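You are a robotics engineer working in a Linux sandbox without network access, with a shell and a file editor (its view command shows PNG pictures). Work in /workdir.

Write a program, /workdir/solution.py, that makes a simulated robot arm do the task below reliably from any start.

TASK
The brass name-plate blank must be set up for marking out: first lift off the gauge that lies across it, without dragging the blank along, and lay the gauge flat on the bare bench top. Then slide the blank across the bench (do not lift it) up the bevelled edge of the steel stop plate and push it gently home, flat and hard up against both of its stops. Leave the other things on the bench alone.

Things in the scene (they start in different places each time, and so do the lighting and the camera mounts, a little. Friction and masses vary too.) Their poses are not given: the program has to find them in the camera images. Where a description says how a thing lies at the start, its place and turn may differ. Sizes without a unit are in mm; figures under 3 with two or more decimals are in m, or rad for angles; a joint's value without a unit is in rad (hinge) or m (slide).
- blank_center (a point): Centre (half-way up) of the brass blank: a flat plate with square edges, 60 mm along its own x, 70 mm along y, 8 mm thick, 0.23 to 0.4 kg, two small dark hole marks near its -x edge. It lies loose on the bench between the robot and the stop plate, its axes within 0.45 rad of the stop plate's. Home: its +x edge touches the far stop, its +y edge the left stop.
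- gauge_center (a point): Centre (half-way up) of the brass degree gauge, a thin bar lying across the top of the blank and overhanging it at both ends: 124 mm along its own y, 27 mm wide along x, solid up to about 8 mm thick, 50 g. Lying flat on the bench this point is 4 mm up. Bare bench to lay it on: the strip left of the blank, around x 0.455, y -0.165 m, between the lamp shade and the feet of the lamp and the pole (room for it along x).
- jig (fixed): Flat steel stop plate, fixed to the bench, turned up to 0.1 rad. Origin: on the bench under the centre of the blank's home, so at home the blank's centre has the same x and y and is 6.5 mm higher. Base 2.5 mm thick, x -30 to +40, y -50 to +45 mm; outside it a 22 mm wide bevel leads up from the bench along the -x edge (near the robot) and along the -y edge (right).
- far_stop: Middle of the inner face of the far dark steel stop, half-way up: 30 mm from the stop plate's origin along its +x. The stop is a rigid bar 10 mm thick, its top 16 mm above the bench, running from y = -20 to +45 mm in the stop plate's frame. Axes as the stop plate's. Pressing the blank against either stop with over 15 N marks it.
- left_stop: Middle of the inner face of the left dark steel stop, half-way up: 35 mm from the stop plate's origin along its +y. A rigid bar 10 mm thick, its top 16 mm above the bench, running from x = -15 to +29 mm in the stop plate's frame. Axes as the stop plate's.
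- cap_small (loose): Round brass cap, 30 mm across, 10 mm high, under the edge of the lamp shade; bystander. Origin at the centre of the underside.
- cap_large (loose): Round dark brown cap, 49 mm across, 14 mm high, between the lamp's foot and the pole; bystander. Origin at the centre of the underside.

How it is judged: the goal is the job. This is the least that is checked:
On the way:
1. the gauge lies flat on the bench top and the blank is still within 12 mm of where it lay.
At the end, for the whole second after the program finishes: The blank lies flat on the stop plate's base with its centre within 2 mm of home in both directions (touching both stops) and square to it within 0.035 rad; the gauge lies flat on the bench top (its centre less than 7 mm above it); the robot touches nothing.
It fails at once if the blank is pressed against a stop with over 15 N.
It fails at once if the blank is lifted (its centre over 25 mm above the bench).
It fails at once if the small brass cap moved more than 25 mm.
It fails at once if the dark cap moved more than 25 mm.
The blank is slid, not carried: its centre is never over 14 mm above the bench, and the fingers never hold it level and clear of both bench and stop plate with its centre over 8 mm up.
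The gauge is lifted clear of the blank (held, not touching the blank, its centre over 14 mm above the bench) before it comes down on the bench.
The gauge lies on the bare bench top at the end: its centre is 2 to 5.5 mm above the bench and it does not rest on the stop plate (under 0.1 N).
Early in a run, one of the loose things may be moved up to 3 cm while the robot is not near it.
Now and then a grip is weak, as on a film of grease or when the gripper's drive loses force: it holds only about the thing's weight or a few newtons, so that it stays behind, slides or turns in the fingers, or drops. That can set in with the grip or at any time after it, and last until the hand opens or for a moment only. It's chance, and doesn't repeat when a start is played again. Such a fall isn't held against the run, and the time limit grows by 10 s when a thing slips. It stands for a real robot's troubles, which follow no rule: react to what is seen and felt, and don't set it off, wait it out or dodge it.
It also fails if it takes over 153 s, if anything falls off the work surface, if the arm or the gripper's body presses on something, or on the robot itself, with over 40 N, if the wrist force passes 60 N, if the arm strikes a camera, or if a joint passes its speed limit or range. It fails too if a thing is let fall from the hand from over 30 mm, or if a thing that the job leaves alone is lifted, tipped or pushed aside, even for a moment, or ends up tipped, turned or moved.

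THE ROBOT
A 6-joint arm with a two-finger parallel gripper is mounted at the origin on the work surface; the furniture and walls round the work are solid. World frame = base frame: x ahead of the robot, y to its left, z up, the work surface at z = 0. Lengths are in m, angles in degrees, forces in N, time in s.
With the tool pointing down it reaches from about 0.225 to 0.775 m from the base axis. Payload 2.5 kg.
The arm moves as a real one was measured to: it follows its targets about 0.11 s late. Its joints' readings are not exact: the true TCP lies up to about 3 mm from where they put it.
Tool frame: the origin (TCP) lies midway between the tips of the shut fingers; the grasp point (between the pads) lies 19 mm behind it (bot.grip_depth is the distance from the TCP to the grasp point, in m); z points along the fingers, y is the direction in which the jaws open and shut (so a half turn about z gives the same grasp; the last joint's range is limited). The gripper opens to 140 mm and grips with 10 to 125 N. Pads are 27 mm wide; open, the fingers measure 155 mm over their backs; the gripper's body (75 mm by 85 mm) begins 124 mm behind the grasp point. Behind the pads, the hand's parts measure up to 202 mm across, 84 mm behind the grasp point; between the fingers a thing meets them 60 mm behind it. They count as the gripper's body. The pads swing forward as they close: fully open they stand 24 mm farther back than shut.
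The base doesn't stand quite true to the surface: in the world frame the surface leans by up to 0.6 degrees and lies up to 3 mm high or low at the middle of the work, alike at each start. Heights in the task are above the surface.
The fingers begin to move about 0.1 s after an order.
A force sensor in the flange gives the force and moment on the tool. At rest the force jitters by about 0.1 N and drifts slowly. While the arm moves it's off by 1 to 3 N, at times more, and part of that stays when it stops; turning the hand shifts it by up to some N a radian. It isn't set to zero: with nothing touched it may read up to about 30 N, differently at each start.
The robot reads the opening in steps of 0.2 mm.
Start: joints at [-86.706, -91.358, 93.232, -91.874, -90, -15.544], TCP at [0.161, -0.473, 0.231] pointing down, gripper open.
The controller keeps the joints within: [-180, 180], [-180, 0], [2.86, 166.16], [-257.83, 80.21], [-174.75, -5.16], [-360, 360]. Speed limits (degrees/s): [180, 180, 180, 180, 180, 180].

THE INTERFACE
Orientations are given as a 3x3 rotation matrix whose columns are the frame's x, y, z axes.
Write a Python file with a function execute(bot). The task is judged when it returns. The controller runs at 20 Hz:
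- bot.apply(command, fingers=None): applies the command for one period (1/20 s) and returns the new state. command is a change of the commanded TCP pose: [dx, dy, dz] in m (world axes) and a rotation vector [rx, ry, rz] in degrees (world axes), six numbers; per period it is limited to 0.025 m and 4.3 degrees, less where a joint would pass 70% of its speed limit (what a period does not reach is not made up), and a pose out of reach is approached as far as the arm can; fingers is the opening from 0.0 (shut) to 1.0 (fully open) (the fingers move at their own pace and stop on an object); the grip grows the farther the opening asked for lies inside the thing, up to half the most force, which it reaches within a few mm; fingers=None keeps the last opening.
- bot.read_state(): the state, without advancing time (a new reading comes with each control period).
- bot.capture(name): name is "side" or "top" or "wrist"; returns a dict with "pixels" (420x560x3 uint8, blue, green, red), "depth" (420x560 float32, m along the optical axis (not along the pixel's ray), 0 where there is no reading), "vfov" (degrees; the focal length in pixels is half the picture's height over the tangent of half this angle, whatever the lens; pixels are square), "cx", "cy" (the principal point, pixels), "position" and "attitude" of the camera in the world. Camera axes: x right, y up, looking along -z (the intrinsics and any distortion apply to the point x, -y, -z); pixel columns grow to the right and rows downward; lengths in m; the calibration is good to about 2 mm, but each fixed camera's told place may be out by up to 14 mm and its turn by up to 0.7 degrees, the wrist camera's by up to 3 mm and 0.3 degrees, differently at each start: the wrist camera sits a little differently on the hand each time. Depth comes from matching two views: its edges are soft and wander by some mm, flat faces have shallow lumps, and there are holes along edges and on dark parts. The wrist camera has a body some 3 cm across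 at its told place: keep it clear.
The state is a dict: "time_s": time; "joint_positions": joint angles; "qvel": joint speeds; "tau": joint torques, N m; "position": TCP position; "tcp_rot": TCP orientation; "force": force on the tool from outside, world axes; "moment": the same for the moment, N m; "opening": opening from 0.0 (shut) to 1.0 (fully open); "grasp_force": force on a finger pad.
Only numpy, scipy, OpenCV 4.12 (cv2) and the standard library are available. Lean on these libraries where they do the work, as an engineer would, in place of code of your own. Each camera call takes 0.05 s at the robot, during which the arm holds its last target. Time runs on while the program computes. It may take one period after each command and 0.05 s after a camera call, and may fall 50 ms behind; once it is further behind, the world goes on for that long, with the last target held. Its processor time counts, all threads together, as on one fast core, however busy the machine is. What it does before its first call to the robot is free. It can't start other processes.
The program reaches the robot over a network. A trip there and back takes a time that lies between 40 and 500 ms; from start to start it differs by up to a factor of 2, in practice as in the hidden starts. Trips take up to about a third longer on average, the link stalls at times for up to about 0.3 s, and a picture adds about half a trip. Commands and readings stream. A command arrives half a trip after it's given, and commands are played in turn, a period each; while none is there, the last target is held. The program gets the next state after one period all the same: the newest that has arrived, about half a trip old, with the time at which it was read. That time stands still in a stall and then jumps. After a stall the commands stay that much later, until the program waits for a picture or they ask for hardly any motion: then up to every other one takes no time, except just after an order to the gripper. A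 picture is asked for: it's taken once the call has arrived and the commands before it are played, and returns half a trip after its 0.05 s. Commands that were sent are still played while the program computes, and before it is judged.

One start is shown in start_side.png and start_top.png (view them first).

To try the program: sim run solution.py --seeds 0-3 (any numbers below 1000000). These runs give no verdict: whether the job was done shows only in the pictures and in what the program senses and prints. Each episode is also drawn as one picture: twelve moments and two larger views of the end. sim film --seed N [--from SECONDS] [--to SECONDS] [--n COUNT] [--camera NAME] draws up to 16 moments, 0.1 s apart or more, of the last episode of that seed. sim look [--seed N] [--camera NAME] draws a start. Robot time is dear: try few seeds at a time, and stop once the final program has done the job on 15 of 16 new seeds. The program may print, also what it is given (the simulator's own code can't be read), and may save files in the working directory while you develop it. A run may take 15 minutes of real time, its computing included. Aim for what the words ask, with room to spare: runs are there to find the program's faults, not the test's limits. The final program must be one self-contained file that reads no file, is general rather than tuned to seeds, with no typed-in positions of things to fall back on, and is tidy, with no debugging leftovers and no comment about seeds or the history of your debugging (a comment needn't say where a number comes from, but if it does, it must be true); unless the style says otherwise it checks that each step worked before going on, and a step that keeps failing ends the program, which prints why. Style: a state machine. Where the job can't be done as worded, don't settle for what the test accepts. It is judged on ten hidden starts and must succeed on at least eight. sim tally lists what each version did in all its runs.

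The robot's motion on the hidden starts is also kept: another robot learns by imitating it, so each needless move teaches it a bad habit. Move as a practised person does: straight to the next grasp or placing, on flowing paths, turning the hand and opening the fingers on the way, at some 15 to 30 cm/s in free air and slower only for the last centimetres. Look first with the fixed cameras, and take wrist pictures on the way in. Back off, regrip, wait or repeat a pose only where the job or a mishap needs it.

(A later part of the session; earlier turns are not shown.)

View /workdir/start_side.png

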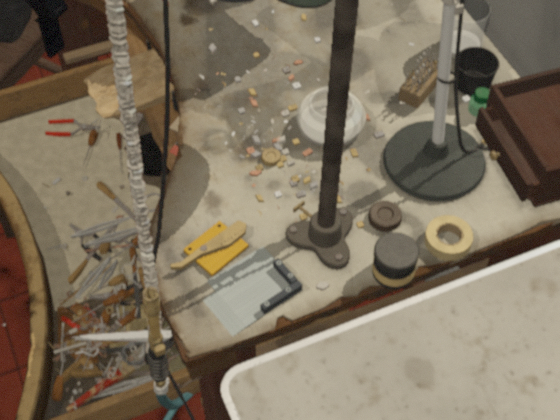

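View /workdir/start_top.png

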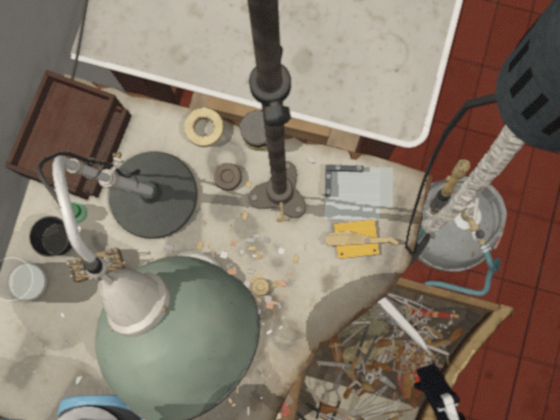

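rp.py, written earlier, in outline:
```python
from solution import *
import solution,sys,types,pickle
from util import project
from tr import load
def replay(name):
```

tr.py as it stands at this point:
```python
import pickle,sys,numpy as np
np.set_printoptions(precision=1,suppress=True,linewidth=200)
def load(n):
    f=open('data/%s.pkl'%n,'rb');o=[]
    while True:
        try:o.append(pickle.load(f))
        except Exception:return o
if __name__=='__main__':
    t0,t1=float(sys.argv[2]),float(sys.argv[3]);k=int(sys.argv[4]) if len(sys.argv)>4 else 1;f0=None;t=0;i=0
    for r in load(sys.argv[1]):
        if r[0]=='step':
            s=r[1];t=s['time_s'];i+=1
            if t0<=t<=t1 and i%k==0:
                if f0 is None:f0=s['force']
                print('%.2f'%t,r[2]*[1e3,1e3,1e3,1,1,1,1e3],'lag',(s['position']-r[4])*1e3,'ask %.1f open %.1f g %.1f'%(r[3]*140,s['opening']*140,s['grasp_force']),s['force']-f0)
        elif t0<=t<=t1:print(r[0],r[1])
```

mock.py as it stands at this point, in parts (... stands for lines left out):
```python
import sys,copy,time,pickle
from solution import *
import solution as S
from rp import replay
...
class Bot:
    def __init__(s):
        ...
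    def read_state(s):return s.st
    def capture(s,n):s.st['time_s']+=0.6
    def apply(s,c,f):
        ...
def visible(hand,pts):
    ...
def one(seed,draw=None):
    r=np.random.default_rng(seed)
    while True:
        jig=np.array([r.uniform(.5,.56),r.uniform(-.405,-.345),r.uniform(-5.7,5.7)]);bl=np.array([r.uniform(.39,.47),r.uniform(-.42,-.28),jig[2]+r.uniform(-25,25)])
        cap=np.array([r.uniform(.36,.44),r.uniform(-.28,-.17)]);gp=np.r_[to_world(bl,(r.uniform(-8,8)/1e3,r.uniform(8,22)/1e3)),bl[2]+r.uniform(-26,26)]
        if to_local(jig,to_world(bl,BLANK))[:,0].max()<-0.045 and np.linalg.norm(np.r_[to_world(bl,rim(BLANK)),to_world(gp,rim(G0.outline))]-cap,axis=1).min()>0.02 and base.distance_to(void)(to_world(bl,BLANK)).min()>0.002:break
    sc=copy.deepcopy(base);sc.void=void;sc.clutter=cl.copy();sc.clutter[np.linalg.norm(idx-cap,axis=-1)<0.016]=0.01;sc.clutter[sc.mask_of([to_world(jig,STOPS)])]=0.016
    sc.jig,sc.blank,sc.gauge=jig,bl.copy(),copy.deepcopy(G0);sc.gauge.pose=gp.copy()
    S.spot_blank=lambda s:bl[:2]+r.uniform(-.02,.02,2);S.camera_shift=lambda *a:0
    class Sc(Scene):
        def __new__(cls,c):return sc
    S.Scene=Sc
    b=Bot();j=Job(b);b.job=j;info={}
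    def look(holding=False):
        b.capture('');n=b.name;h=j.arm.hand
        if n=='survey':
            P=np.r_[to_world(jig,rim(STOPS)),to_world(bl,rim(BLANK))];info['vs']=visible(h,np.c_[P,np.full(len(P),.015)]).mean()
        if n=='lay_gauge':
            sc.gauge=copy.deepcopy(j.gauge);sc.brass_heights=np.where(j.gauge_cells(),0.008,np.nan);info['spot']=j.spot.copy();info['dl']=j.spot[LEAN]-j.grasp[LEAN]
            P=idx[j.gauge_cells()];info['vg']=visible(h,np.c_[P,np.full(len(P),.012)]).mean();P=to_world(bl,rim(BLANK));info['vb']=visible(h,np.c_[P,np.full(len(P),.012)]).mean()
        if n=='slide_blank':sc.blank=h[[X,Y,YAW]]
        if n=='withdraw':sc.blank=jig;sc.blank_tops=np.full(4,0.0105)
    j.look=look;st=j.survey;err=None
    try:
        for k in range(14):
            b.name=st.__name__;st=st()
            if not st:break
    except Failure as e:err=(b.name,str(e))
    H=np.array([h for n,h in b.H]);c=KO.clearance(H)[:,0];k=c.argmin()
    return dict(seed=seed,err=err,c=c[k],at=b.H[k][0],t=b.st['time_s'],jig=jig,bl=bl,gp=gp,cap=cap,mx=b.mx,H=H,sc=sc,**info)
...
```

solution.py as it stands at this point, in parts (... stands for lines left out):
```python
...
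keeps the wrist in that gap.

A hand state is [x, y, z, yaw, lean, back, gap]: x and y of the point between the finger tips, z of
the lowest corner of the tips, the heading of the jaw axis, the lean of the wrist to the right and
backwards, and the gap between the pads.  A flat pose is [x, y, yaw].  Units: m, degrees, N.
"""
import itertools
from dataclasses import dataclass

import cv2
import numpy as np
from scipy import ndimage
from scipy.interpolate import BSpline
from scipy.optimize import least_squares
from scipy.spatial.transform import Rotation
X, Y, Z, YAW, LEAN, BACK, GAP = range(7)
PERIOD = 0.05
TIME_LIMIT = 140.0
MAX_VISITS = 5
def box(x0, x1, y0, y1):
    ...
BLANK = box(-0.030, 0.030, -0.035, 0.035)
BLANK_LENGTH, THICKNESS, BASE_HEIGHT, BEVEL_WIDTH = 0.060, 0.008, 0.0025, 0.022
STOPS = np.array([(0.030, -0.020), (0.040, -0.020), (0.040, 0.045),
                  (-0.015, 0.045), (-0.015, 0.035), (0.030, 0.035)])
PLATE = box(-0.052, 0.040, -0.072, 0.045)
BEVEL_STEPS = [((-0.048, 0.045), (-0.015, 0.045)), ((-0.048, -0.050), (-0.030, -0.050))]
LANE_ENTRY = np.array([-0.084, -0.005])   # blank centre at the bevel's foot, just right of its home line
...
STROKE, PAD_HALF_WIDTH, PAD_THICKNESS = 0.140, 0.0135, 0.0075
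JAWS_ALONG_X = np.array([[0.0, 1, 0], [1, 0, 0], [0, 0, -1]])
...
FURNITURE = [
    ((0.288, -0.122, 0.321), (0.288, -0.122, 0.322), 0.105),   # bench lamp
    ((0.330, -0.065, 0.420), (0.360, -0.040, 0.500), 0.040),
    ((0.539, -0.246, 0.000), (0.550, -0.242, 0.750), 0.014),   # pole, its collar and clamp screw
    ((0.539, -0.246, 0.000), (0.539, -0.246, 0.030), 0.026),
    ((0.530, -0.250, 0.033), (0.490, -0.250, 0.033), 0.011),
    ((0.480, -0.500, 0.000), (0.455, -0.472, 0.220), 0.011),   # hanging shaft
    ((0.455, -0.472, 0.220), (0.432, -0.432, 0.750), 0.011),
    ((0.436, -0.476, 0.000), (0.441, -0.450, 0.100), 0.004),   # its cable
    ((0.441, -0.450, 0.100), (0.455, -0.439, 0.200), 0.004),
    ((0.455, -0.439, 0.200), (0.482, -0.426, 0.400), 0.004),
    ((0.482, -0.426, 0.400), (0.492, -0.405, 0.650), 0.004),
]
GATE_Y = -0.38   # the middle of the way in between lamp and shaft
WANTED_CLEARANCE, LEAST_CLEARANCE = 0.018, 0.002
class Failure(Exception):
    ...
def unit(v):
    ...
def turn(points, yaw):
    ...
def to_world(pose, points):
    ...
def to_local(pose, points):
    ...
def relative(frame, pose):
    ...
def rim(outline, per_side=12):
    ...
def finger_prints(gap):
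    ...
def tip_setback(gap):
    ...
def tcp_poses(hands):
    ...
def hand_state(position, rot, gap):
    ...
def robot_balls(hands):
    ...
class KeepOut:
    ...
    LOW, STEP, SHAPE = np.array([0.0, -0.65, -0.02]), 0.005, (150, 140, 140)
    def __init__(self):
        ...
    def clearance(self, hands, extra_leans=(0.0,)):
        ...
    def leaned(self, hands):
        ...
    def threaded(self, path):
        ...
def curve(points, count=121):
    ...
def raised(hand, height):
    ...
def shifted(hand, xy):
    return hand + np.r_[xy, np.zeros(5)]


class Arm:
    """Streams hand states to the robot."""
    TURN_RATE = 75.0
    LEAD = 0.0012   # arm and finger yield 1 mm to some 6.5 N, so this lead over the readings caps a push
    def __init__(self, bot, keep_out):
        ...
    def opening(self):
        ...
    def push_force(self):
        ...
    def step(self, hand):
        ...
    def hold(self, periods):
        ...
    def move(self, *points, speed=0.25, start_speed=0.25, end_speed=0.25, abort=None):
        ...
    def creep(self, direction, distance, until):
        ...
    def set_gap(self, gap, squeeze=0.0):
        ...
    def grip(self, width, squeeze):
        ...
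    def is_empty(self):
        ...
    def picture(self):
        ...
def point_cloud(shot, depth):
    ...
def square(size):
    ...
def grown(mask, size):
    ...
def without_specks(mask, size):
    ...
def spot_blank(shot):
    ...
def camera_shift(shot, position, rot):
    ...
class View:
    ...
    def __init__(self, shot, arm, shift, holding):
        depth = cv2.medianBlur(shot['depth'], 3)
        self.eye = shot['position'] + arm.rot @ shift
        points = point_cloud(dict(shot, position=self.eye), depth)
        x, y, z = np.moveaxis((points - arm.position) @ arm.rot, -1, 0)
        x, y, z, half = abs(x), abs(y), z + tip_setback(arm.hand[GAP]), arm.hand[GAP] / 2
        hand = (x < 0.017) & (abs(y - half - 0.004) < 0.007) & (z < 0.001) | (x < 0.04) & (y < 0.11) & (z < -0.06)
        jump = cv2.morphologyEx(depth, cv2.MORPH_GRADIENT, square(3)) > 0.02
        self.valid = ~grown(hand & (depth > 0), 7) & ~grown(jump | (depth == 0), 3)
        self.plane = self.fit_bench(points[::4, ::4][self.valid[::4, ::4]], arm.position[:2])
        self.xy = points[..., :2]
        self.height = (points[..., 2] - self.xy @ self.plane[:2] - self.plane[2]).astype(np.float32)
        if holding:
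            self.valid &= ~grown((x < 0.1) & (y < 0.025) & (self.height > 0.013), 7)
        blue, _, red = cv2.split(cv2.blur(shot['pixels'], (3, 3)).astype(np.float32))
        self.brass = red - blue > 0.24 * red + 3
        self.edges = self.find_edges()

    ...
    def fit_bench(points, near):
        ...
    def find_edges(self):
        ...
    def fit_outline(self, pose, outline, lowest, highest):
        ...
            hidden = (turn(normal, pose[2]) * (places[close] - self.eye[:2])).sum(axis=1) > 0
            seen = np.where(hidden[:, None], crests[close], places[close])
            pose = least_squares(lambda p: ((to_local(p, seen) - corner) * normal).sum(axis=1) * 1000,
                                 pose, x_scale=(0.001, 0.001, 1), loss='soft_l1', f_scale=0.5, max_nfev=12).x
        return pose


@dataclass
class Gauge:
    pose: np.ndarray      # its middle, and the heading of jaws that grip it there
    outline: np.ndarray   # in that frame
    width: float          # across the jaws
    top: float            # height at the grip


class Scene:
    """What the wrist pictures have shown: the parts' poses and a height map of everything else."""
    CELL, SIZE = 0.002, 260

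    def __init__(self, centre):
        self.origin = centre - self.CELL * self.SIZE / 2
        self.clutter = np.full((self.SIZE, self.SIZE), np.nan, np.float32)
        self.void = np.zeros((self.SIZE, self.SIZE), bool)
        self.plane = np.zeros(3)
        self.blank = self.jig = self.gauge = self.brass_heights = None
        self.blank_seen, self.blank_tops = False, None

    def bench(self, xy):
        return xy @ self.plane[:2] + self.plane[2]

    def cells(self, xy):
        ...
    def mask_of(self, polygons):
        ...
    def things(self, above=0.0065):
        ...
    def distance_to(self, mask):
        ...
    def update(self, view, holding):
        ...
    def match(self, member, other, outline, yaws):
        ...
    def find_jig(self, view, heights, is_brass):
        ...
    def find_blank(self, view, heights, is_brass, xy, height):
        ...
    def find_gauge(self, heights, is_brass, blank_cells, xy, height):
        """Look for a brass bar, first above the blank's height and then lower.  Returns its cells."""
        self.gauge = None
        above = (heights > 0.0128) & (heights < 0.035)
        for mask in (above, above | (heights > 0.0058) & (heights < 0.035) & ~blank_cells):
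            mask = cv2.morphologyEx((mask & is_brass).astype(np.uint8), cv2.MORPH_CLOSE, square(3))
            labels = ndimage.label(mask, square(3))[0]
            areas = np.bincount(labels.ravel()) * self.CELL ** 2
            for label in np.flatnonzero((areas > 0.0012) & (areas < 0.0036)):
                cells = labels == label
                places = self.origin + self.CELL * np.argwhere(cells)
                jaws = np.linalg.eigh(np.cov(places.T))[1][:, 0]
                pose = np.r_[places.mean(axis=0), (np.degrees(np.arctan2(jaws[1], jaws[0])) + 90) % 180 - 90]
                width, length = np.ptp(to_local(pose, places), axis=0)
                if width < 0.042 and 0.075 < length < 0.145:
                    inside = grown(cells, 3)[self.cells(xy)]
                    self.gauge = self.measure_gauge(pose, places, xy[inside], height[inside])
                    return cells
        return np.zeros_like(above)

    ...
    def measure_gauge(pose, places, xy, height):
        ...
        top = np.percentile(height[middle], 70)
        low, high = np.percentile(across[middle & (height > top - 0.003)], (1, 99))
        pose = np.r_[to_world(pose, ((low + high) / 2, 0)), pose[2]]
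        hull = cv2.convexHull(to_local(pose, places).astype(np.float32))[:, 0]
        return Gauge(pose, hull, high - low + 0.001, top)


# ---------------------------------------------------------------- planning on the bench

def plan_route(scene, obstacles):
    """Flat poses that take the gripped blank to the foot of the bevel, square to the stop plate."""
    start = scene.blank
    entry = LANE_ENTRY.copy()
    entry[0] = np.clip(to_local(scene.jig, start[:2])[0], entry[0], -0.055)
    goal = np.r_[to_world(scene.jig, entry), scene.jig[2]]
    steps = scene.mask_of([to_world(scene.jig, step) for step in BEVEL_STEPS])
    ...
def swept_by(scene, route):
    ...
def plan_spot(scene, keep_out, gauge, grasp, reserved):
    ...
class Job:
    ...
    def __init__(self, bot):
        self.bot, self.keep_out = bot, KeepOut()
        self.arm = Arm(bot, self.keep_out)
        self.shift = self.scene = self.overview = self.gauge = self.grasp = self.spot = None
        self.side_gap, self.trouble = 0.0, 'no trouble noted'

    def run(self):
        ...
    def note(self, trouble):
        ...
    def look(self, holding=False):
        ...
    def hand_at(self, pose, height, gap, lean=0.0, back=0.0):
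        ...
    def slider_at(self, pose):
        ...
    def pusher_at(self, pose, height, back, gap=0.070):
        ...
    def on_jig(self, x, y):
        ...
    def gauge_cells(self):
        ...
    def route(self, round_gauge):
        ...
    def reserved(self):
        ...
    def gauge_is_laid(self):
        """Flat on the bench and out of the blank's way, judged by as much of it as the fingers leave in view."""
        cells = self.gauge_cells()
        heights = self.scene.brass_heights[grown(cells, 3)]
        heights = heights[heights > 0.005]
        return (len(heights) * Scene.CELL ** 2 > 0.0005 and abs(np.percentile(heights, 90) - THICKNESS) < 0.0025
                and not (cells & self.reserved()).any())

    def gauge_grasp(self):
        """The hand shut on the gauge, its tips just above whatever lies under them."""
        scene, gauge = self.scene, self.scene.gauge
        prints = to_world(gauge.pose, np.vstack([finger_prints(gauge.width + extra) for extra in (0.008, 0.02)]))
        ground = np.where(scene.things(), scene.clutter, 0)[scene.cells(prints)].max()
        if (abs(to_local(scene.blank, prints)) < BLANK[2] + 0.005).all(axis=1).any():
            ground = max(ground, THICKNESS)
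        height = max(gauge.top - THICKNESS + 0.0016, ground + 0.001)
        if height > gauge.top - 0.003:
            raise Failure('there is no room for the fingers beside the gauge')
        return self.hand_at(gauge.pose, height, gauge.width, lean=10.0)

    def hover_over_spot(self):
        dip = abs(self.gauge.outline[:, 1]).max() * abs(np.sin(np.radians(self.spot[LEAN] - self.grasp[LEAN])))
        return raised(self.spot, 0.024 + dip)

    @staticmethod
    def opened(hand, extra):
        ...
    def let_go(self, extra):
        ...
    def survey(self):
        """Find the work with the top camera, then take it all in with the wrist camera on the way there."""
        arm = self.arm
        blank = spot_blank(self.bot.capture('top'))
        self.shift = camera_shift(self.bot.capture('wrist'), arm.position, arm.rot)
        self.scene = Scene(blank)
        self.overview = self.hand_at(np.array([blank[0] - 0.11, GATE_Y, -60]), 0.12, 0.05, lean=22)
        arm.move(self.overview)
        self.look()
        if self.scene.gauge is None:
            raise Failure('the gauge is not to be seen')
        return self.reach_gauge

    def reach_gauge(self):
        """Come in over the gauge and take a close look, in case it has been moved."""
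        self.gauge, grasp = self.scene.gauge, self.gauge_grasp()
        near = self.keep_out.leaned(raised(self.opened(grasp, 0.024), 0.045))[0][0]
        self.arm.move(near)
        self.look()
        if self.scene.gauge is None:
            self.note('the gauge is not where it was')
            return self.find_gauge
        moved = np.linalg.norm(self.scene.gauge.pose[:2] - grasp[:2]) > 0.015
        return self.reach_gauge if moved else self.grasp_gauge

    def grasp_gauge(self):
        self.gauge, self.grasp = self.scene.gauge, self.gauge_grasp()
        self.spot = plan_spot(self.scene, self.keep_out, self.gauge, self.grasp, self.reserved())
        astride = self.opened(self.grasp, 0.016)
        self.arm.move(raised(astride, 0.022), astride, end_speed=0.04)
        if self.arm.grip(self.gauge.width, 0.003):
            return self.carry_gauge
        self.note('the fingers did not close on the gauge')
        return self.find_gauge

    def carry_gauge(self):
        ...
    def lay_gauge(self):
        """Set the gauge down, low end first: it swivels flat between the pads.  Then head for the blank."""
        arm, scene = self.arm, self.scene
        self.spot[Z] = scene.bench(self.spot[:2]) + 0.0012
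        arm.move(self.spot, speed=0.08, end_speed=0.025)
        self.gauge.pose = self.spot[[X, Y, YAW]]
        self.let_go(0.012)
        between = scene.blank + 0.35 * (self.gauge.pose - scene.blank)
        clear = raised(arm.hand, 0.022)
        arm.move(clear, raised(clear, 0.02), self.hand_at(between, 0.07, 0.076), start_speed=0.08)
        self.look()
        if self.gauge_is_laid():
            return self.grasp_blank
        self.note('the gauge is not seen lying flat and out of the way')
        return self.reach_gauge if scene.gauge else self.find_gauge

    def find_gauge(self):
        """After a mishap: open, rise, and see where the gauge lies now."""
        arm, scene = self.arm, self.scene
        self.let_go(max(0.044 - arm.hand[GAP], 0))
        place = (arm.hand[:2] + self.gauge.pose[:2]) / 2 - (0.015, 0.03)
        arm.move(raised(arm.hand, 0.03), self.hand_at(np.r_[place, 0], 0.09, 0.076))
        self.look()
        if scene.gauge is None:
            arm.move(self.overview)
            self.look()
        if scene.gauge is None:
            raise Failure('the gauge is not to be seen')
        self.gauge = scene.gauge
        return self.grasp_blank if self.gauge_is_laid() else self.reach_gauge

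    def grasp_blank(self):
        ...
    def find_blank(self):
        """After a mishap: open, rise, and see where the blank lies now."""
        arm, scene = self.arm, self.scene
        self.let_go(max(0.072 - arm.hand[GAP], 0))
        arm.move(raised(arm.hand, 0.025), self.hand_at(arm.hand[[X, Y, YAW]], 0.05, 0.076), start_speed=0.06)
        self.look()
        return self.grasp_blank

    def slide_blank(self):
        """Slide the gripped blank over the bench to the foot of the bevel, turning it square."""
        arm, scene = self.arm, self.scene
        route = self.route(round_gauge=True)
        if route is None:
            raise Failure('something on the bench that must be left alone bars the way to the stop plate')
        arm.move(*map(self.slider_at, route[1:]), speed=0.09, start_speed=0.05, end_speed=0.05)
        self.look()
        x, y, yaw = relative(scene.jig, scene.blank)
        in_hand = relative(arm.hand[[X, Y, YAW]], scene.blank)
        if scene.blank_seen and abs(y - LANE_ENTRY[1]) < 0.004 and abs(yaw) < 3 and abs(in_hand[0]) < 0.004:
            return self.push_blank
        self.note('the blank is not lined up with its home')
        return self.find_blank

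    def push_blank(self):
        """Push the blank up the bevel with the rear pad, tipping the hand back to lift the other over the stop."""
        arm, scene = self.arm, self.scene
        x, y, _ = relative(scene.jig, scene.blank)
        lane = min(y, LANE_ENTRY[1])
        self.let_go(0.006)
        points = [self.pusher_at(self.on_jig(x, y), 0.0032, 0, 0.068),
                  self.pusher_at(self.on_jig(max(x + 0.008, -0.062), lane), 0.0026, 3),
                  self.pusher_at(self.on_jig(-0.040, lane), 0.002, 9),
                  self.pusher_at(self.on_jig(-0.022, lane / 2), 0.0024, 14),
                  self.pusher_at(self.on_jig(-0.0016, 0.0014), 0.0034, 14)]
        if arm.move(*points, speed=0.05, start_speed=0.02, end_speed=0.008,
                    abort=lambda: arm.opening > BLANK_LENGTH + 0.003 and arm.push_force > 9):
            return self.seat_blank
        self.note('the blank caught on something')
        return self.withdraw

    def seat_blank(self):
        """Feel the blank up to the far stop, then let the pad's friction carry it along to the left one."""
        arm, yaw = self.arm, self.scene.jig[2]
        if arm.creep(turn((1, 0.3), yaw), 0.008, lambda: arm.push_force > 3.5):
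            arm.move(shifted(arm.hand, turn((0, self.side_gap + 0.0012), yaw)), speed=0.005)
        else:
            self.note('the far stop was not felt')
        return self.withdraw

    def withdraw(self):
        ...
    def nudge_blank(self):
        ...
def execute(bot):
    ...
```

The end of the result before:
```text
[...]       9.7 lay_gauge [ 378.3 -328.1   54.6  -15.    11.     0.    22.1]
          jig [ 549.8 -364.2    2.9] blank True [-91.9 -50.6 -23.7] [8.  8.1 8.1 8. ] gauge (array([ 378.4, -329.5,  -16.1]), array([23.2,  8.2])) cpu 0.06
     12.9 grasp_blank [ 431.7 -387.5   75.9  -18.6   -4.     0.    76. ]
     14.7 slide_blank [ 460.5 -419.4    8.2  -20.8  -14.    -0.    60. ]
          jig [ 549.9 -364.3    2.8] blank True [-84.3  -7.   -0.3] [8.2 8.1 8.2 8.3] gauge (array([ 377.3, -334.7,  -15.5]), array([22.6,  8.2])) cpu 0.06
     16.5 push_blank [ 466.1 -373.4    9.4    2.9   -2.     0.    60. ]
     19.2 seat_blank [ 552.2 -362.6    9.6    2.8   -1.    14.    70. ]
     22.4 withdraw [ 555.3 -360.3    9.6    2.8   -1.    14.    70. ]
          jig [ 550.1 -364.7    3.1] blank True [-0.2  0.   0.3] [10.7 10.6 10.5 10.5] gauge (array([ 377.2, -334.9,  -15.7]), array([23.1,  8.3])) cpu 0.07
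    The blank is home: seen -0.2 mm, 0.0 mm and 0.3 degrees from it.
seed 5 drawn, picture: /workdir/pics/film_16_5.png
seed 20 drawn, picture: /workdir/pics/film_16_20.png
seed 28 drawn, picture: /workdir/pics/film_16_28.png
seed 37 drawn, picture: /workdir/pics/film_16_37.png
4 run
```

```bash
cd /workdir; cat > col.py <<'E'
from rp import *
import glob
for f in sorted(glob.glob('data/r*.pkl')):
    out=[]
    for k,(c,v,sc,h) in enumerate(replay(f[5:-4])):
        if k>1:break
        b,_,r=cv2.split(cv2.blur(c['pixels'],(3,3)).astype(np.float32));q=(r-b-3)/r.clip(1)
        g=v.valid&(abs(to_local(sc.gauge.pose,v.xy))<[0.012,0.07]).all(-1)&(v.height>0.015)&(v.height<0.02)
        s=v.valid&(abs(to_local(sc.jig,v.xy))<0.05).all(-1)&(v.height>0.015)&(v.height<0.02)
        bl=v.valid&(abs(to_local(sc.blank,v.xy))<0.028).all(-1)&(abs(v.height-0.008)<0.001)
        p=lambda m:np.percentile(q[m]*100,[3,50,97]).round() if m.any() else None
        out+=['g',p(g),'s',p(s),'b',p(bl),'bench',p(v.valid&(abs(v.height)<0.001))]
    print(f[5:12],*out)
E
python col.py
```

View /workdir/pics/film_16_5.png

```text
r258307 g [24. 37. 42.] s [-8. -5.  2.] b [67. 69. 70.] bench [ 8. 18. 33.] g [24. 44. 46.] s [-9. -2.  1.] b [68. 70. 74.] bench [11. 18. 31.]
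r267360 g [33. 43. 48.] s [ 9. 12. 16.] b [66. 68. 70.] bench [ 3. 30. 42.] g [37. 46. 52.] s [ 7. 11. 16.] b [70. 72. 80.] bench [ 4. 32. 40.]
r279807 g [29. 39. 50.] s [-4. -1. 11.] b [59. 64. 77.] bench [12. 25. 37.] g [29. 40. 50.] s [-4. -1. 10.] b [62. 64. 76.] bench [15. 25. 35.]
r296803 g [27. 39. 44.] s [-1.  1.  6.] b [61. 63. 65.] bench [12. 21. 35.] g [27. 39. 47.] s [-1.  1.  6.] b [65. 66. 73.] bench [13. 21. 31.]
r297550 g [31. 43. 47.] s [6. 7. 9.] b [66. 69. 70.] bench [16. 25. 37.] g [34. 45. 47.] s [5. 7. 9.] b [68. 70. 71.] bench [16. 25. 35.]
r300614 g [26. 39. 44.] s [-5. -1.  5.] b [66. 69. 70.] bench [ 2. 22. 34.] g [32. 48. 51.] s [-3. -1.  4.] b [68. 76. 76.] bench [ 3. 22. 33.]
```

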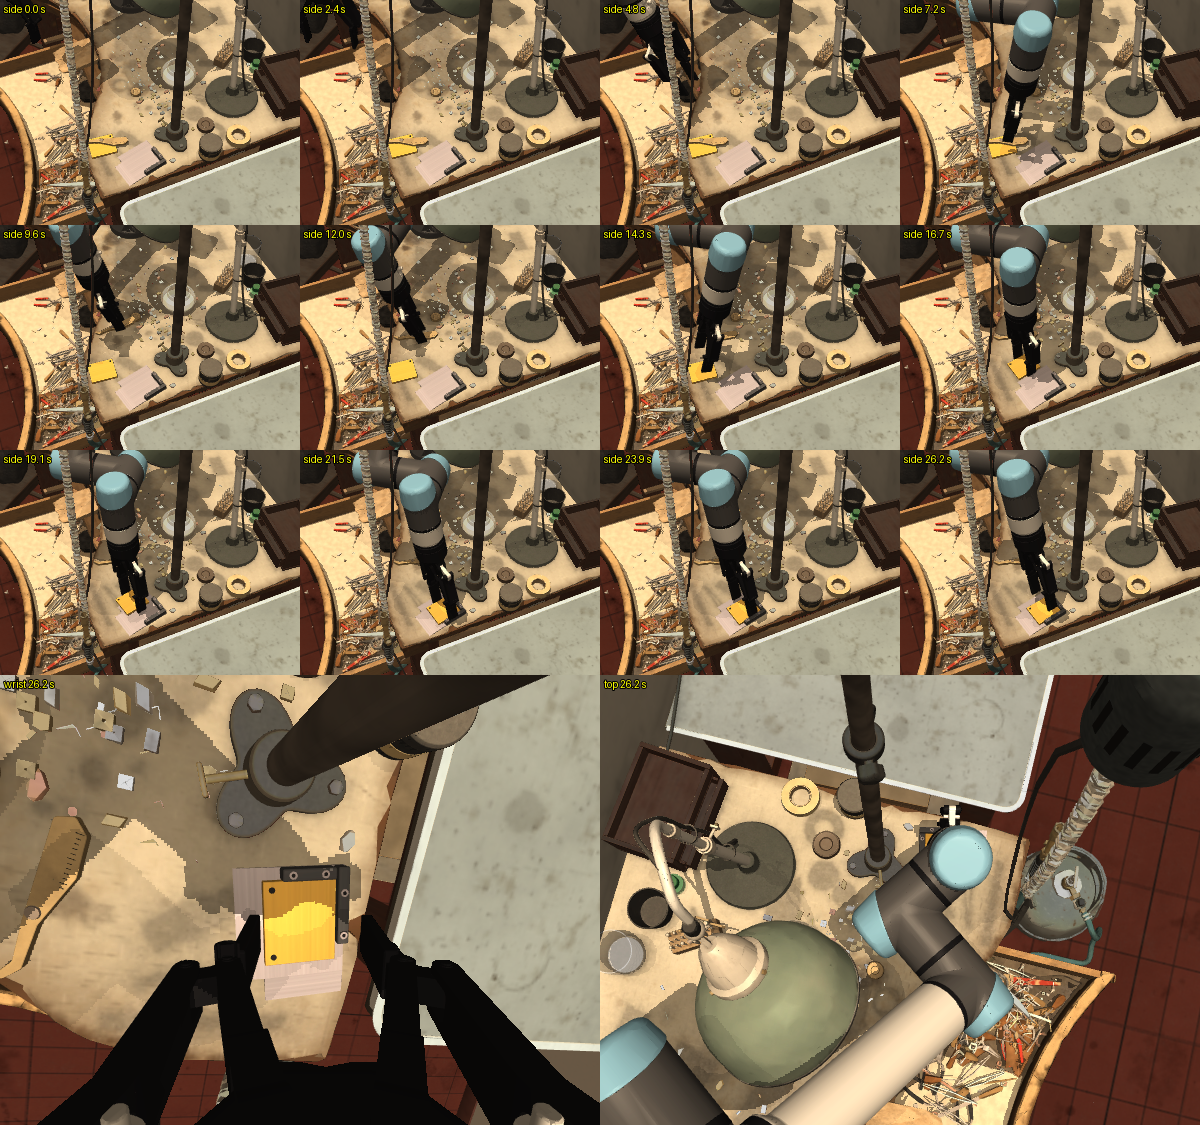

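```bash
cd /workdir; python - <<'E'
s=open('solution.py').read()
def rep(a,b):
    global s
    assert s.count(a)==1,a
    s=s.replace(a,b)
def span(a,b,new):
    global s
    i=s.index(a);j=s.index(b,i);s=s[:i]+new+s[j:]
rep("        self.brass = red - blue > 0.24 * red + 3\n","""        warmth = (red - blue) / (red + 10)
        self.brass = warmth > np.median(warmth[self.valid & (abs(self.height) < 0.001)]) - 0.04
""")
rep("from dataclasses import dataclass\n","")
span("@dataclass","class Scene",'''class Gauge:
    """The gauge as seen from a place to grip it: a flat pose whose x axis runs across the bar."""

    def __init__(self, pose, points, heights):
        self.points, self.heights = points, heights
        across, along = to_local(pose, points).T
        between = abs(along) < PAD_HALF_WIDTH
        low, high = np.percentile(across[between], (1, 99))
        self.pose = np.r_[to_world(pose, ((low + high) / 2, 0)), pose[2]]
        self.width, self.top = high - low + 0.001, np.percentile(heights[between], 35)
        self.outline = cv2.convexHull(to_local(self.pose, points).astype(np.float32))[:, 0]

    def gripped_at(self, along):
        return Gauge(np.r_[to_world(self.pose, (0, along)), self.pose[2]], self.points, self.heights)


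''')
span("        above = (heights > 0.0128)","\n\n# ---------------------------------------------------------------- planning",'''        point_cells = self.cells(xy)
        for floor in (np.full(heights.shape, 0.0128), np.where(blank_cells, 0.0128, 0.0056)):
            mask = is_brass & (heights > floor) & (heights < 0.035)
            labels = ndimage.label(cv2.morphologyEx(mask.astype(np.uint8), cv2.MORPH_CLOSE, square(3)), square(3))[0]
            areas = np.bincount(labels.ravel()) * self.CELL ** 2
            for label in np.flatnonzero((areas > 0.0012) & (areas < 0.0036)):
                cells = labels == label
                places = self.origin + self.CELL * np.argwhere(cells)
                jaws = np.linalg.eigh(np.cov(places.T))[1][:, 0]
                pose = np.r_[places.mean(axis=0), (np.degrees(np.arctan2(jaws[1], jaws[0])) + 90) % 180 - 90]
                width, length = np.ptp(to_local(pose, places), axis=0)
                if width < 0.042 and 0.075 < length < 0.145:
                    on_it = grown(cells, 3)[point_cells] & (height > floor[point_cells])
                    self.gauge = Gauge(pose, xy[on_it], height[on_it])
                    return cells
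        return np.zeros_like(blank_cells)
''')
span("    def gauge_grasp(self):","    def hover_over_spot",'''    def choose_grasp(self):
        """Grip the gauge as near its middle as the fingers can reach down beside it."""
        scene = self.scene
        ground = np.where(scene.things(), scene.clutter, 0)
        ground[grown(scene.mask_of([to_world(scene.jig, PLATE)]), 3) & (ground == 0)] = BASE_HEIGHT
        ground[grown(scene.mask_of([to_world(scene.blank, BLANK)]), 3)] = THICKNESS
        for least_hold, along in itertools.product((0.005, 0.003), (0, 0.012, -0.012, 0.022, -0.022, 0.032, -0.032)):
            if not (abs(to_local(scene.gauge.pose, scene.gauge.points)[:, 1] - along) < 0.003).any():
                continue
            gauge = scene.gauge.gripped_at(along)
            prints = to_world(gauge.pose, np.vstack([finger_prints(gauge.width + extra) for extra in (0.008, 0.016)]))
            height = max(gauge.top - THICKNESS + 0.0018, ground[scene.cells(prints)].max() + 0.0012)
            grasp = self.hand_at(gauge.pose, height, gauge.width, lean=10.0)
            if gauge.top - height > least_hold and self.keep_out.clearance(self.opened(grasp, 0.016)) > 0.005:
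                self.gauge, self.grasp, self.tip_rise = gauge, grasp, height - gauge.top + THICKNESS
                return
        raise Failure('there is no room for the fingers beside the gauge')

''')
rep("self.side_gap, self.trouble = 0.0, 'no trouble noted'","""self.tip_rise = 0.0   # of the finger tips over the held gauge's underside
        self.side_gap = 0.0   # seen between the blank and the left stop
        self.trouble = 'no trouble noted'""")
span("        self.gauge, grasp = self.scene.gauge, self.gauge_grasp()","    def grasp_gauge",'''        arm, scene = self.arm, self.scene
        self.choose_grasp()
        near = self.keep_out.leaned(raised(self.opened(self.grasp, 0.024), 0.045))[0][0]
        arm.move(near)
        self.look()
        if scene.gauge is None:
            self.note('the gauge is not where it was')
            return self.find_gauge
        self.choose_grasp()
        moved = np.linalg.norm(self.grasp[:2] - near[:2]) > 0.02
        return self.reach_gauge if moved else self.grasp_gauge

''')
rep("        self.gauge, self.grasp = self.scene.gauge, self.gauge_grasp()\n","")
rep("self.spot[Z] = scene.bench(self.spot[:2]) + 0.0012","self.spot[Z] = scene.bench(self.spot[:2]) + self.tip_rise - 0.0005")
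rep("        if self.scene.gauge is None:\n            raise Failure('the gauge is not to be seen')\n        return self.reach_gauge","        return self.reach_gauge if self.scene.gauge else self.find_gauge")
rep("        place = (arm.hand[:2] + self.gauge.pose[:2]) / 2 - (0.015, 0.03)\n","        place = (arm.hand[:2] + (self.gauge.pose if self.gauge else scene.blank)[:2]) / 2 - (0.015, 0.03)\n")
rep("self.hand_at(arm.hand[[X, Y, YAW]], 0.05, 0.076), start_speed=0.06)","self.hand_at(scene.blank, 0.05, 0.076), start_speed=0.06)")
rep("abs(y - LANE_ENTRY[1]) < 0.004 and abs(yaw) < 3 and","abs(y - LANE_ENTRY[1]) < 0.006 and abs(yaw) < 4 and")
rep("lane = min(y, LANE_ENTRY[1])","lane = LANE_ENTRY[1]")
rep("self.on_jig(max(x + 0.008, -0.062), lane)","self.on_jig(max(x + 0.008, -0.062), (y + lane) / 2)")
rep("LEAD = 0.0012","LEAD = 0.0014")
rep("arm.push_force > 3.5","arm.push_force > 3")
rep("0.12, 0.05, lean=22)","0.12, 0.05, lean=25)")
rep("blank[0] - 0.11","blank[0] - 0.10")
open('solution.py','w').write(s)
m=open('mock.py').read().replace("sc.gauge.pose=gp.copy()","sc.gauge=Gauge(gp,to_world(gp,to_local(G0.pose,G0.points)),G0.heights)");open('mock.py','w').write(m)
E
export OMP_NUM_THREADS=1 OPENBLAS_NUM_THREADS=1; python mock.py 200; python - <<'E'
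from rp import *
import glob
m=[1e3,1e3,1]
for f in sorted(glob.glob('data/r*.pkl')):
    print(f,[ (sc.gauge.width*1e3//.1/10,sc.gauge.top*1e3//.1/10) if sc.gauge and not h else None for c,v,sc,h in replay(f[5:-4])].__repr__().replace('np.float64','').replace('np.float32',''))
E
```

```text
25 None clr 7 push_blank [ 509.6 -405.    -3.2] [ 419.4 -419.7  -18.6] -5.0 [ 439.3 -193.4] vs 0.96 vg 0.97 vb 0.77
34 ('grasp_gauge', 'something on the bench that must be left alone bars the way to the stop plate') clr 16 reach_gauge [ 540.7 -359.3   -3.7] [ 459.5 -280.1   16.9] 7.0 [ 369.3 -237.4] vs 1.00 vg -1.00 vb -1.00
35 ('grasp_blank', 'there is no room for the fingers beside the blank') clr 20 lay_gauge [ 533.7 -397.8    1.5] [ 432.8 -300.9  -13.7] 2.0 [ 387.7 -263. ] vs 1.00 vg 0.55 vb 0.81
44 None clr 7 grasp_blank [ 524.7 -348.6    4.9] [ 447.2 -417.3   19.7] 38.0 [ 432.1 -222.4] vs 1.00 vg 1.00 vb 0.81
68 None clr 5 grasp_blank [ 529.1 -354.1    2. ] [ 440.1 -283.4   11.6] -6.0 [ 370.4 -222.1] vs 1.00 vg 0.45 vb 0.79
75 ('grasp_gauge', 'something on the bench that must be left alone bars the way to the stop plate') clr 16 reach_gauge [ 547.3 -358.4   -0.7] [ 467.6 -305.     4.1] 3.0 [ 361.  -220.9] vs 1.00 vg -1.00 vb -1.00
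143 None clr 5 grasp_blank [ 547.2 -386.1    2.8] [ 448.5 -286.    10.2] 9.0 [ 397.5 -234.7] vs 1.00 vg 0.42 vb 0.79
165 ('grasp_blank', 'there is no room for the fingers beside the blank') clr 13 grasp_gauge [ 559.9 -363.9    0.5] [ 453.9 -298.8    1. ] 7.0 [ 372.8 -203.7] vs 1.00 vg 0.39 vb 0.79
168 None clr 8 grasp_blank [ 548.2 -402.7   -4.1] [ 407.3 -409.   -27.2] -10.0 [ 436.2 -170.3] vs 0.94 vg 0.95 vb 0.79
181 ('grasp_gauge', 'something on the bench that must be left alone bars the way to the stop plate') clr 18 reach_gauge [ 556.9 -378.3    4.5] [ 459.2 -284.8   18.4] 7.0 [ 364.  -269.2] vs 1.00 vg -1.00 vb -1.00
195 None clr 7 withdraw [ 502.1 -399.9    3.2] [ 414.1 -335.1  -13.2] -20.0 [ 373.3 -208.6] vs 1.00 vg 0.74 vb 0.79
fail 5 clr [ 4.9 10.5 14.9] t 17.145250000000086 dl [ 0.  2.  9. 17. 30.] [12.5  3.7]
data/r258307.pkl [((22.9), (15.7)), ((22.1), (15.8)), None, ((23.4), (7.8)), ((19.7), (7.9)), None]
data/r267360.pkl [((22.2), (15.8)), ((23.3), (15.8)), None, ((22.4), (7.9)), ((22.7), (8.0)), ((23.1), (8.0))]
data/r279807.pkl [((20.2), (15.8)), ((21.9), (15.8)), None, None, ((22.7), (7.9)), ((17.2), (8.1)), None]
data/r296803.pkl [((22.8), (15.7)), ((20.9), (15.7)), None, ((21.2), (7.9)), ((22.9), (8.0)), None]
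data/r297550.pkl [((22.4), (15.8)), ((21.4), (16.0)), None, ((22.6), (7.9)), ((22.8), (8.1)), ((20.3), (8.0))]
data/r300614.pkl [((23.4), (15.8)), ((22.1), (15.9)), None, ((22.9), (7.9)), ((22.5), (7.9)), ((22.7), (8.0))]
```

```bash
cd /workdir; cat > fault.txt <<'E'

_apply0 = _Spy.apply; _put0 = _Spy.put
def _put(s, *r):
    if r[0] == 'state':
        s.name = r[1]; s.k = 0; s.n = getattr(s, 'n', {}); s.n[r[1]] = s.n.get(r[1], 0) + 1
    _put0(s, *r)
def _apply(s, c, f=None):
    s.k += 1; first = s.n[s.name] == 1; a = s.job.arm
    if s.name == 'carry_gauge' and first:
        if np.linalg.norm(a.hand[:2] - s.job.grasp[:2]) > DROP_AT and not hasattr(s, 'k0'): s.k0 = s.k
        if hasattr(s, 'k0') and s.k < s.k0 + 4: f += 0.05
    if s.name == 'slide_blank' and first and s.k > 8: f = 0.0605 / 0.14
    return _apply0(s, c, f)
_Spy.apply = _apply; _Spy.put = _put
_raised = raised; _carry = Job.carry_gauge; _hover = Job.hover_over_spot; _pusher = Job.pusher_at; _seat = Job.seat_blank
def carry(self):
    global raised
    if not hasattr(self, 'c1'):
        self.c1 = 1; raised = lambda h, d: _raised(h, min(d, 0.014) if d != 0.015 else 0.008)
        self.hover_over_spot = lambda: _raised(self.spot, 0.022)
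    r = _carry(self); raised = _raised; self.hover_over_spot = lambda: _hover(self); return r
Job.carry_gauge = carry
def pusher(self, pose, *a, **k):
    if not hasattr(self, 's1'):
        p = to_local(self.scene.jig, pose[:2]); pose = self.on_jig(p[0], min(p[1], -0.0055))
    return _pusher(self, pose, *a, **k)
def seat(self):
    self.s1 = 1; return _seat(self)
Job.pusher_at = pusher; Job.seat_blank = seat
E
f(){ (cat solution.py wrap.txt; echo "DROP_AT=$2"; cat fault.txt) > devf.py; sim run devf.py --seeds $1; }; f 4 0.012; f 9 0.03
```

```text
seed 4: ran (11.83 s, 0.42 s of it while the program computed)
  peaks (forces smoothed over 0.04 s; joint_speed as a share of its limit): {'wrist_N': 4.54, 'joint_speed': 0.42}
  printed:
      0.0 survey [ 161.5 -473.2  255.1 -161.2   -0.     0.   139.9]
    log r290623
          jig [ 552.7 -366.9   -3. ] blank True [-122.2   -4.2   -9.1] [8.3 8.6 8.9 8.6] gauge (array([ 438.6, -353.9,  -17.8]), array([22.6, 15.7])) cpu 0.09
      3.4 reach_gauge [ 309.1 -380.   120.   -60.    25.     0.    50. ]
          jig [ 553.8 -367.    -3.3] blank True [-120.7   -6.1   -8.7] [8.2 8.2 8.7 8.6] gauge (array([ 440.4, -355.2,  -17.3]), array([22. , 15.9])) cpu 0.07
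      5.5 grasp_gauge [ 438.6 -354.    61.5  -17.8    5.    -0.    46.6]
      7.0 carry_gauge [ 440.4 -355.2   15.6  -17.3    4.    -0.    22. ]
          jig [ 553.8 -367.    -3.3] blank False [-120.7   -6.1   -8.7] [8.2 8.2 8.7 8.6] gauge False cpu 0.06
    8.6 s: the gauge slipped out of the fingers
      8.6 find_gauge [ 352.4 -307.2   28.2    0.    14.     0.    22. ]
          jig [ 553.9 -366.8   -3.8] blank True [-121.7   -7.2   -8.1] [8.4 8.  7.9 8.4] gauge (array([ 390.9, -336.3,  -16.1]), array([19.7,  7.9])) cpu 0.07
     10.2 reach_gauge [ 381.4 -361.3   95.3    0.     0.     0.    76. ]
    Stopped: there is no room for the fingers beside the gauge
seed 4 drawn, picture: /workdir/pics/film_17_4.png
1 run
seed 9: ran (33.87 s, 1.16 s of it while the program computed)
  peaks (forces smoothed over 0.04 s; joint_speed as a share of its limit): {'wrist_N': 16.69, 'joint_speed': 0.4}
  printed:
      0.0 survey [ 161.5 -473.2  255.1 -161.2   -0.     0.   139.9]
    log r270012
          jig [ 553.2 -370.4    4.3] blank True [-130.6   58.    12.2] [8.7 8.2 8.4 8.9] gauge (array([ 415. , -313.8,   -7.6]), array([21.8, 15.9])) cpu 0.08
      3.4 reach_gauge [ 347.4 -380.   120.   -60.    25.     0.    50. ]
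          jig [ 553.2 -369.9    3.9] blank True [-130.1   56.8   13.7] [8.6 8.4 8.5 8.8] gauge (array([ 415.4, -313.5,   -7. ]), array([21.9, 16. ])) cpu 0.07
      5.2 grasp_gauge [ 414.9 -314.1   61.1   -7.6   10.     0.    45.8]
      6.6 carry_gauge [ 415.4 -313.5   14.7   -7.    10.    -0.    21.9]
          jig [ 553.2 -369.9    3.9] blank False [-130.1   56.8   13.7] [8.6 8.4 8.5 8.8] gauge False cpu 0.05
    8.3 s: the gauge slipped out of the fingers
      8.3 find_gauge [ 311.4 -249.5   27.     0.    23.     0.    21.9]
          jig [ 553.3 -369.4    3.5] blank True [-130.9   55.9   13.7] [8.3 8.3 8.2 8.1] gauge (array([ 362.3, -281. ,   -1.2]), array([21.4,  8. ])) cpu 0.07
      9.9 reach_gauge [ 348.4 -311.7   94.2    0.     7.     0.    76. ]
          jig [ 553.1 -369.3    3.4] blank False [-130.9   55.5   13.9] [8.3 8.3 8.2 8.1] gauge (array([ 362.6, -283.1,   -1.2]), array([21.1,  7.9])) cpu 0.07
     11.3 grasp_gauge [ 362.3 -269.5   52.6   -1.2   19.     0.    47.5]
     12.7 carry_gauge [ 362.5 -271.1    6.    -1.2   19.     0.    22.1]
          jig [ 553.1 -369.3    3.4] blank False [-130.9   55.5   13.9] [8.3 8.3 8.2 8.1] gauge False cpu 0.06
    14.0 s: the gauge slipped out of the fingers
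     14.0 find_gauge [ 346.5 -263.1   32.2    0.    21.     0.    22.1]
          jig [ 553.3 -369.1    3.5] blank True [-131.    55.7   13.6] [8.4 8.4 8.1 8.1] gauge (array([ 361.5, -280.3,    0.9]), array([21.7,  7.9])) cpu 0.07
     15.6 reach_gauge [ 339.5 -297.3   94.1    0.    11.     0.    76. ]
          jig [ 553.3 -369.1    3.4] blank False [-131.2   55.3   13.8] [8.4 8.4 8.1 8.1] gauge (array([ 361.7, -281.6,    0.9]), array([21.1,  8. ])) cpu 0.07
     16.9 grasp_gauge [ 360.9 -268.8   52.6    0.9   19.     0.    46.6]
     18.3 carry_gauge [ 361.6 -269.6    6.     0.9   19.    -0.    21.2]
          jig [ 553.3 -369.1    3.4] blank False [-131.2   55.3   13.8] [8.4 8.4 8.1 8.1] gauge False cpu 0.06
     19.7 lay_gauge [ 337.6 -269.6   30.7    0.    20.     0.    21.2]
          jig [ 553.3 -369.4    3.2] blank True [-130.5   55.4   14.2] [8.2 8.2 8.1 8.2] gauge (array([ 337.9, -268.3,    0.7]), array([23.6,  8. ])) cpu 0.07
     22.3 grasp_blank [ 390.6 -303.3   74.5   11.1    7.     0.    76. ]
     23.9 slide_blank [ 419.9 -321.5    7.4   17.5    7.    -0.    60. ]
          jig [ 553.4 -369.6    3.1] blank True [-83.9  -1.2   2.2] [8.2 8.1 8.2 8.2] gauge (array([ 338.1, -284.3,   -0.2]), array([22.1,  7.9])) cpu 0.07
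     25.9 push_blank [ 469.7 -379.1    8.5    3.2   -3.     0.    60. ]
     28.6 seat_blank [ 556.1 -374.5    9.5    3.1   -3.    14.    70. ]
     30.8 withdraw [ 559.2 -372.1    9.5    3.1   -3.    14.    70. ]
          jig [ 553.3 -370.     3.4] blank True [-0.   0.3 -0.2] [10.6 10.4 10.5 10.6] gauge None cpu 0.07
    The blank is home: seen -0.0 mm, 0.3 mm and -0.2 degrees from it.
seed 9 drawn, picture: /workdir/pics/film_18_9.png
1 run
```

```bash
cd /workdir; python tr.py r270012 12.0 14.1 2 | cut -c1-150; python - <<'E'
import cv2,numpy as np
from tr import load
a=[r[2]['pixels'] for r in load('r290623') if r[0]=='cap'][-1:]+[r[2]['pixels'] for r in load('r270012') if r[0]=='cap'][5:10]
cv2.imwrite('a.png',np.vstack([np.hstack(a[:3]),np.hstack(a[3:])]))
E
```

View /workdir/a.png

```text
12.03 [ 362.5 -271.4    7.1   -1.2   19.     0.    38.1] lag [ 0.   1.2 36.2] ask 38.1 open 44.3 g 0.0 [0. 0. 0.]
12.12 [ 362.5 -271.1    6.    -1.2   19.     0.    22.1] lag [ 0.   0.6 24.3] ask 19.1 open 40.8 g 0.0 [-0.6  0.9 -1.2]
12.26 [ 362.5 -271.1    6.    -1.2   19.     0.    22.1] lag [-0.1  0.3  9.7] ask 19.1 open 38.7 g 0.0 [ 0.  -0.5 -2.4]
12.34 [ 362.5 -271.1    6.    -1.2   19.     0.    22.1] lag [-0.1  0.2  4.5] ask 19.1 open 38.2 g 0.0 [-0.6  1.1 -1.2]
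12.46 [ 362.5 -271.1    6.    -1.2   19.     0.    22.1] lag [-0.1  0.1  1. ] ask 19.1 open 38.2 g 0.0 [-0.7  0.4 -0.8]
12.54 [ 362.5 -271.1    6.    -1.2   19.     0.    22.1] lag [-0.   0.   0.2] ask 19.1 open 38.2 g 0.0 [-0.5 -0.1 -0.8]
12.66 [ 362.5 -271.1    6.    -1.2   19.     0.    22.1] lag [-0.  -0.   0.1] ask 19.1 open 21.4 g 27.6 [-2.5  0.4 10.7]
state carry_gauge
12.72 [ 362.5 -271.1    6.1   -1.2   19.     0.    22.1] lag [ 0.  -0.1  0.1] ask 19.1 open 20.4 g 35.6 [-1.6  0.6  4.9]
12.82 [ 362.5 -271.1    7.8   -1.2   19.     0.    22.1] lag [ 0.  -0.1 -1.7] ask 19.1 open 20.4 g 35.6 [-1.4  0.7  4.8]
12.93 [ 362.5 -271.1   13.8   -1.2   19.     0.    22.1] lag [ 0.2 -0.3 -7.6] ask 19.1 open 22.1 g 13.8 [-0.2 -1.   3. ]
13.05 [ 360.3 -270.    23.3   -1.    19.3    0.    22.1] lag [  2.2  -1.2 -17.2] ask 19.1 open 23.6 g 2.8 [-0.4 -0.3  0.8]
13.16 [ 353.7 -266.7   30.4   -0.5   20.1    0.    22.1] lag [  8.9  -4.5 -24.4] ask 19.1 open 23.6 g 2.4 [-0.4 -0.3  0.1]
13.24 [ 347.8 -263.8   32.2   -0.1   20.8    0.    22.1] lag [ 14.7  -7.4 -25.3] ask 19.1 open 23.4 g 0.8 [-0.7 -0.6 -1.2]
holding True
13.35 [ 346.5 -263.1   32.2    0.    21.     0.    22.1] lag [ 15.8  -7.9 -20.4] ask 19.1 open 19.4 g 0.0 [-1.3  0.3 -2.1]
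cap wrist
state find_gauge
```

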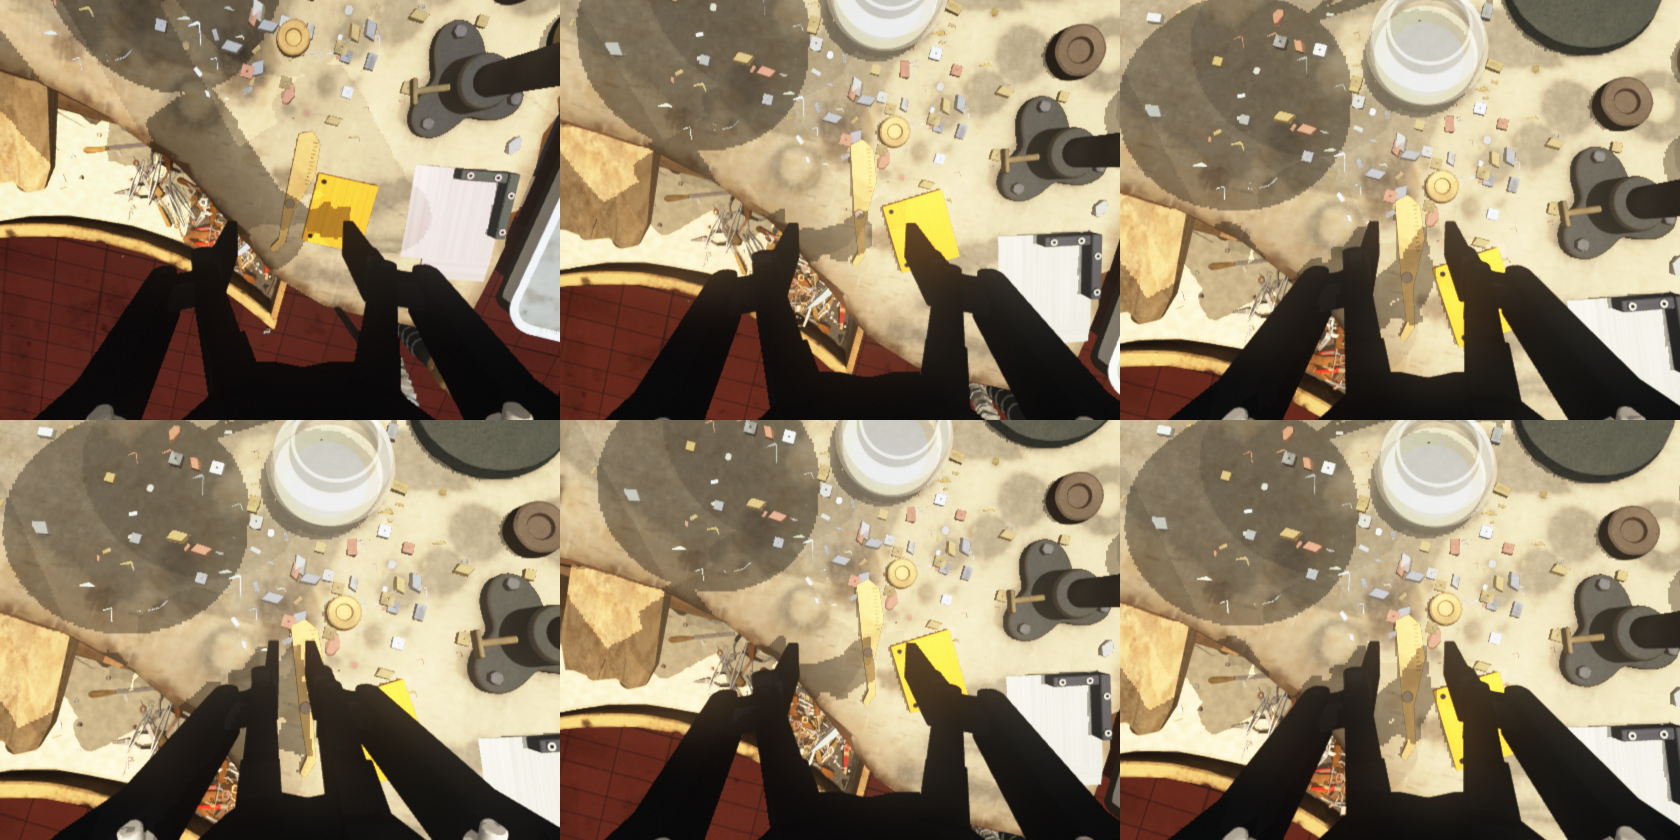

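```bash
cd /workdir; python - <<'E'
from rp import *
for c,v,sc,h in replay('r290623'):pass
j=Job.__new__(Job);j.scene=sc;j.keep_out=KeepOut()
ground = np.where(sc.things(), sc.clutter, 0);g0=ground.copy()
ground[grown(sc.mask_of([to_world(sc.blank, BLANK)]), 3)] = THICKNESS
print(to_local(sc.gauge.pose,sc.gauge.points).max(0),to_local(sc.gauge.pose,to_world(sc.blank,BLANK))*1e3)
for along in (0,.012,.022,.032):
    g=sc.gauge.gripped_at(along);pr=to_world(g.pose, np.vstack([finger_prints(g.width + extra) for extra in (0.008, 0.016)]))
    gr=j.hand_at(g.pose,0.002,g.width,lean=10.)
    print(along,g.width,g.top,ground[sc.cells(pr)].max(),g0[sc.cells(pr)].max(),j.keep_out.clearance(j.opened(gr,.016))*1e3)
im=cv2.applyColorMap(np.clip(np.nan_to_num(sc.clutter,nan=-1)/0.02*200+30,0,255).astype(np.uint8),cv2.COLORMAP_BONE);im[sc.cells(sc.gauge.points)]=(0,0,255);im[sc.cells(to_world(sc.blank,rim(BLANK,30)))]=(0,255,255)
cv2.imwrite('a.png',cv2.resize(im[::-1,::-1],None,fx=3,fy=3,interpolation=0))
E
```

View /workdir/a.png

```text
[0.  0.1] [[ 20.2 -54. ]
 [ 80.1 -49.7]
 [ 75.   20.2]
 [ 15.2  15.8]]
0 0.01973015921548396 0.007910683 0.008 0.0 [[27.2]]
0.012 0.02161462382636615 0.007978993 0.008 0.0 [[22.4]]
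0.022 0.02311525043258222 0.008011857 0.008 0.0 [[18.9]]
0.032 0.023614661329886107 0.007967472 0.008 0.0 [[20.8]]
```

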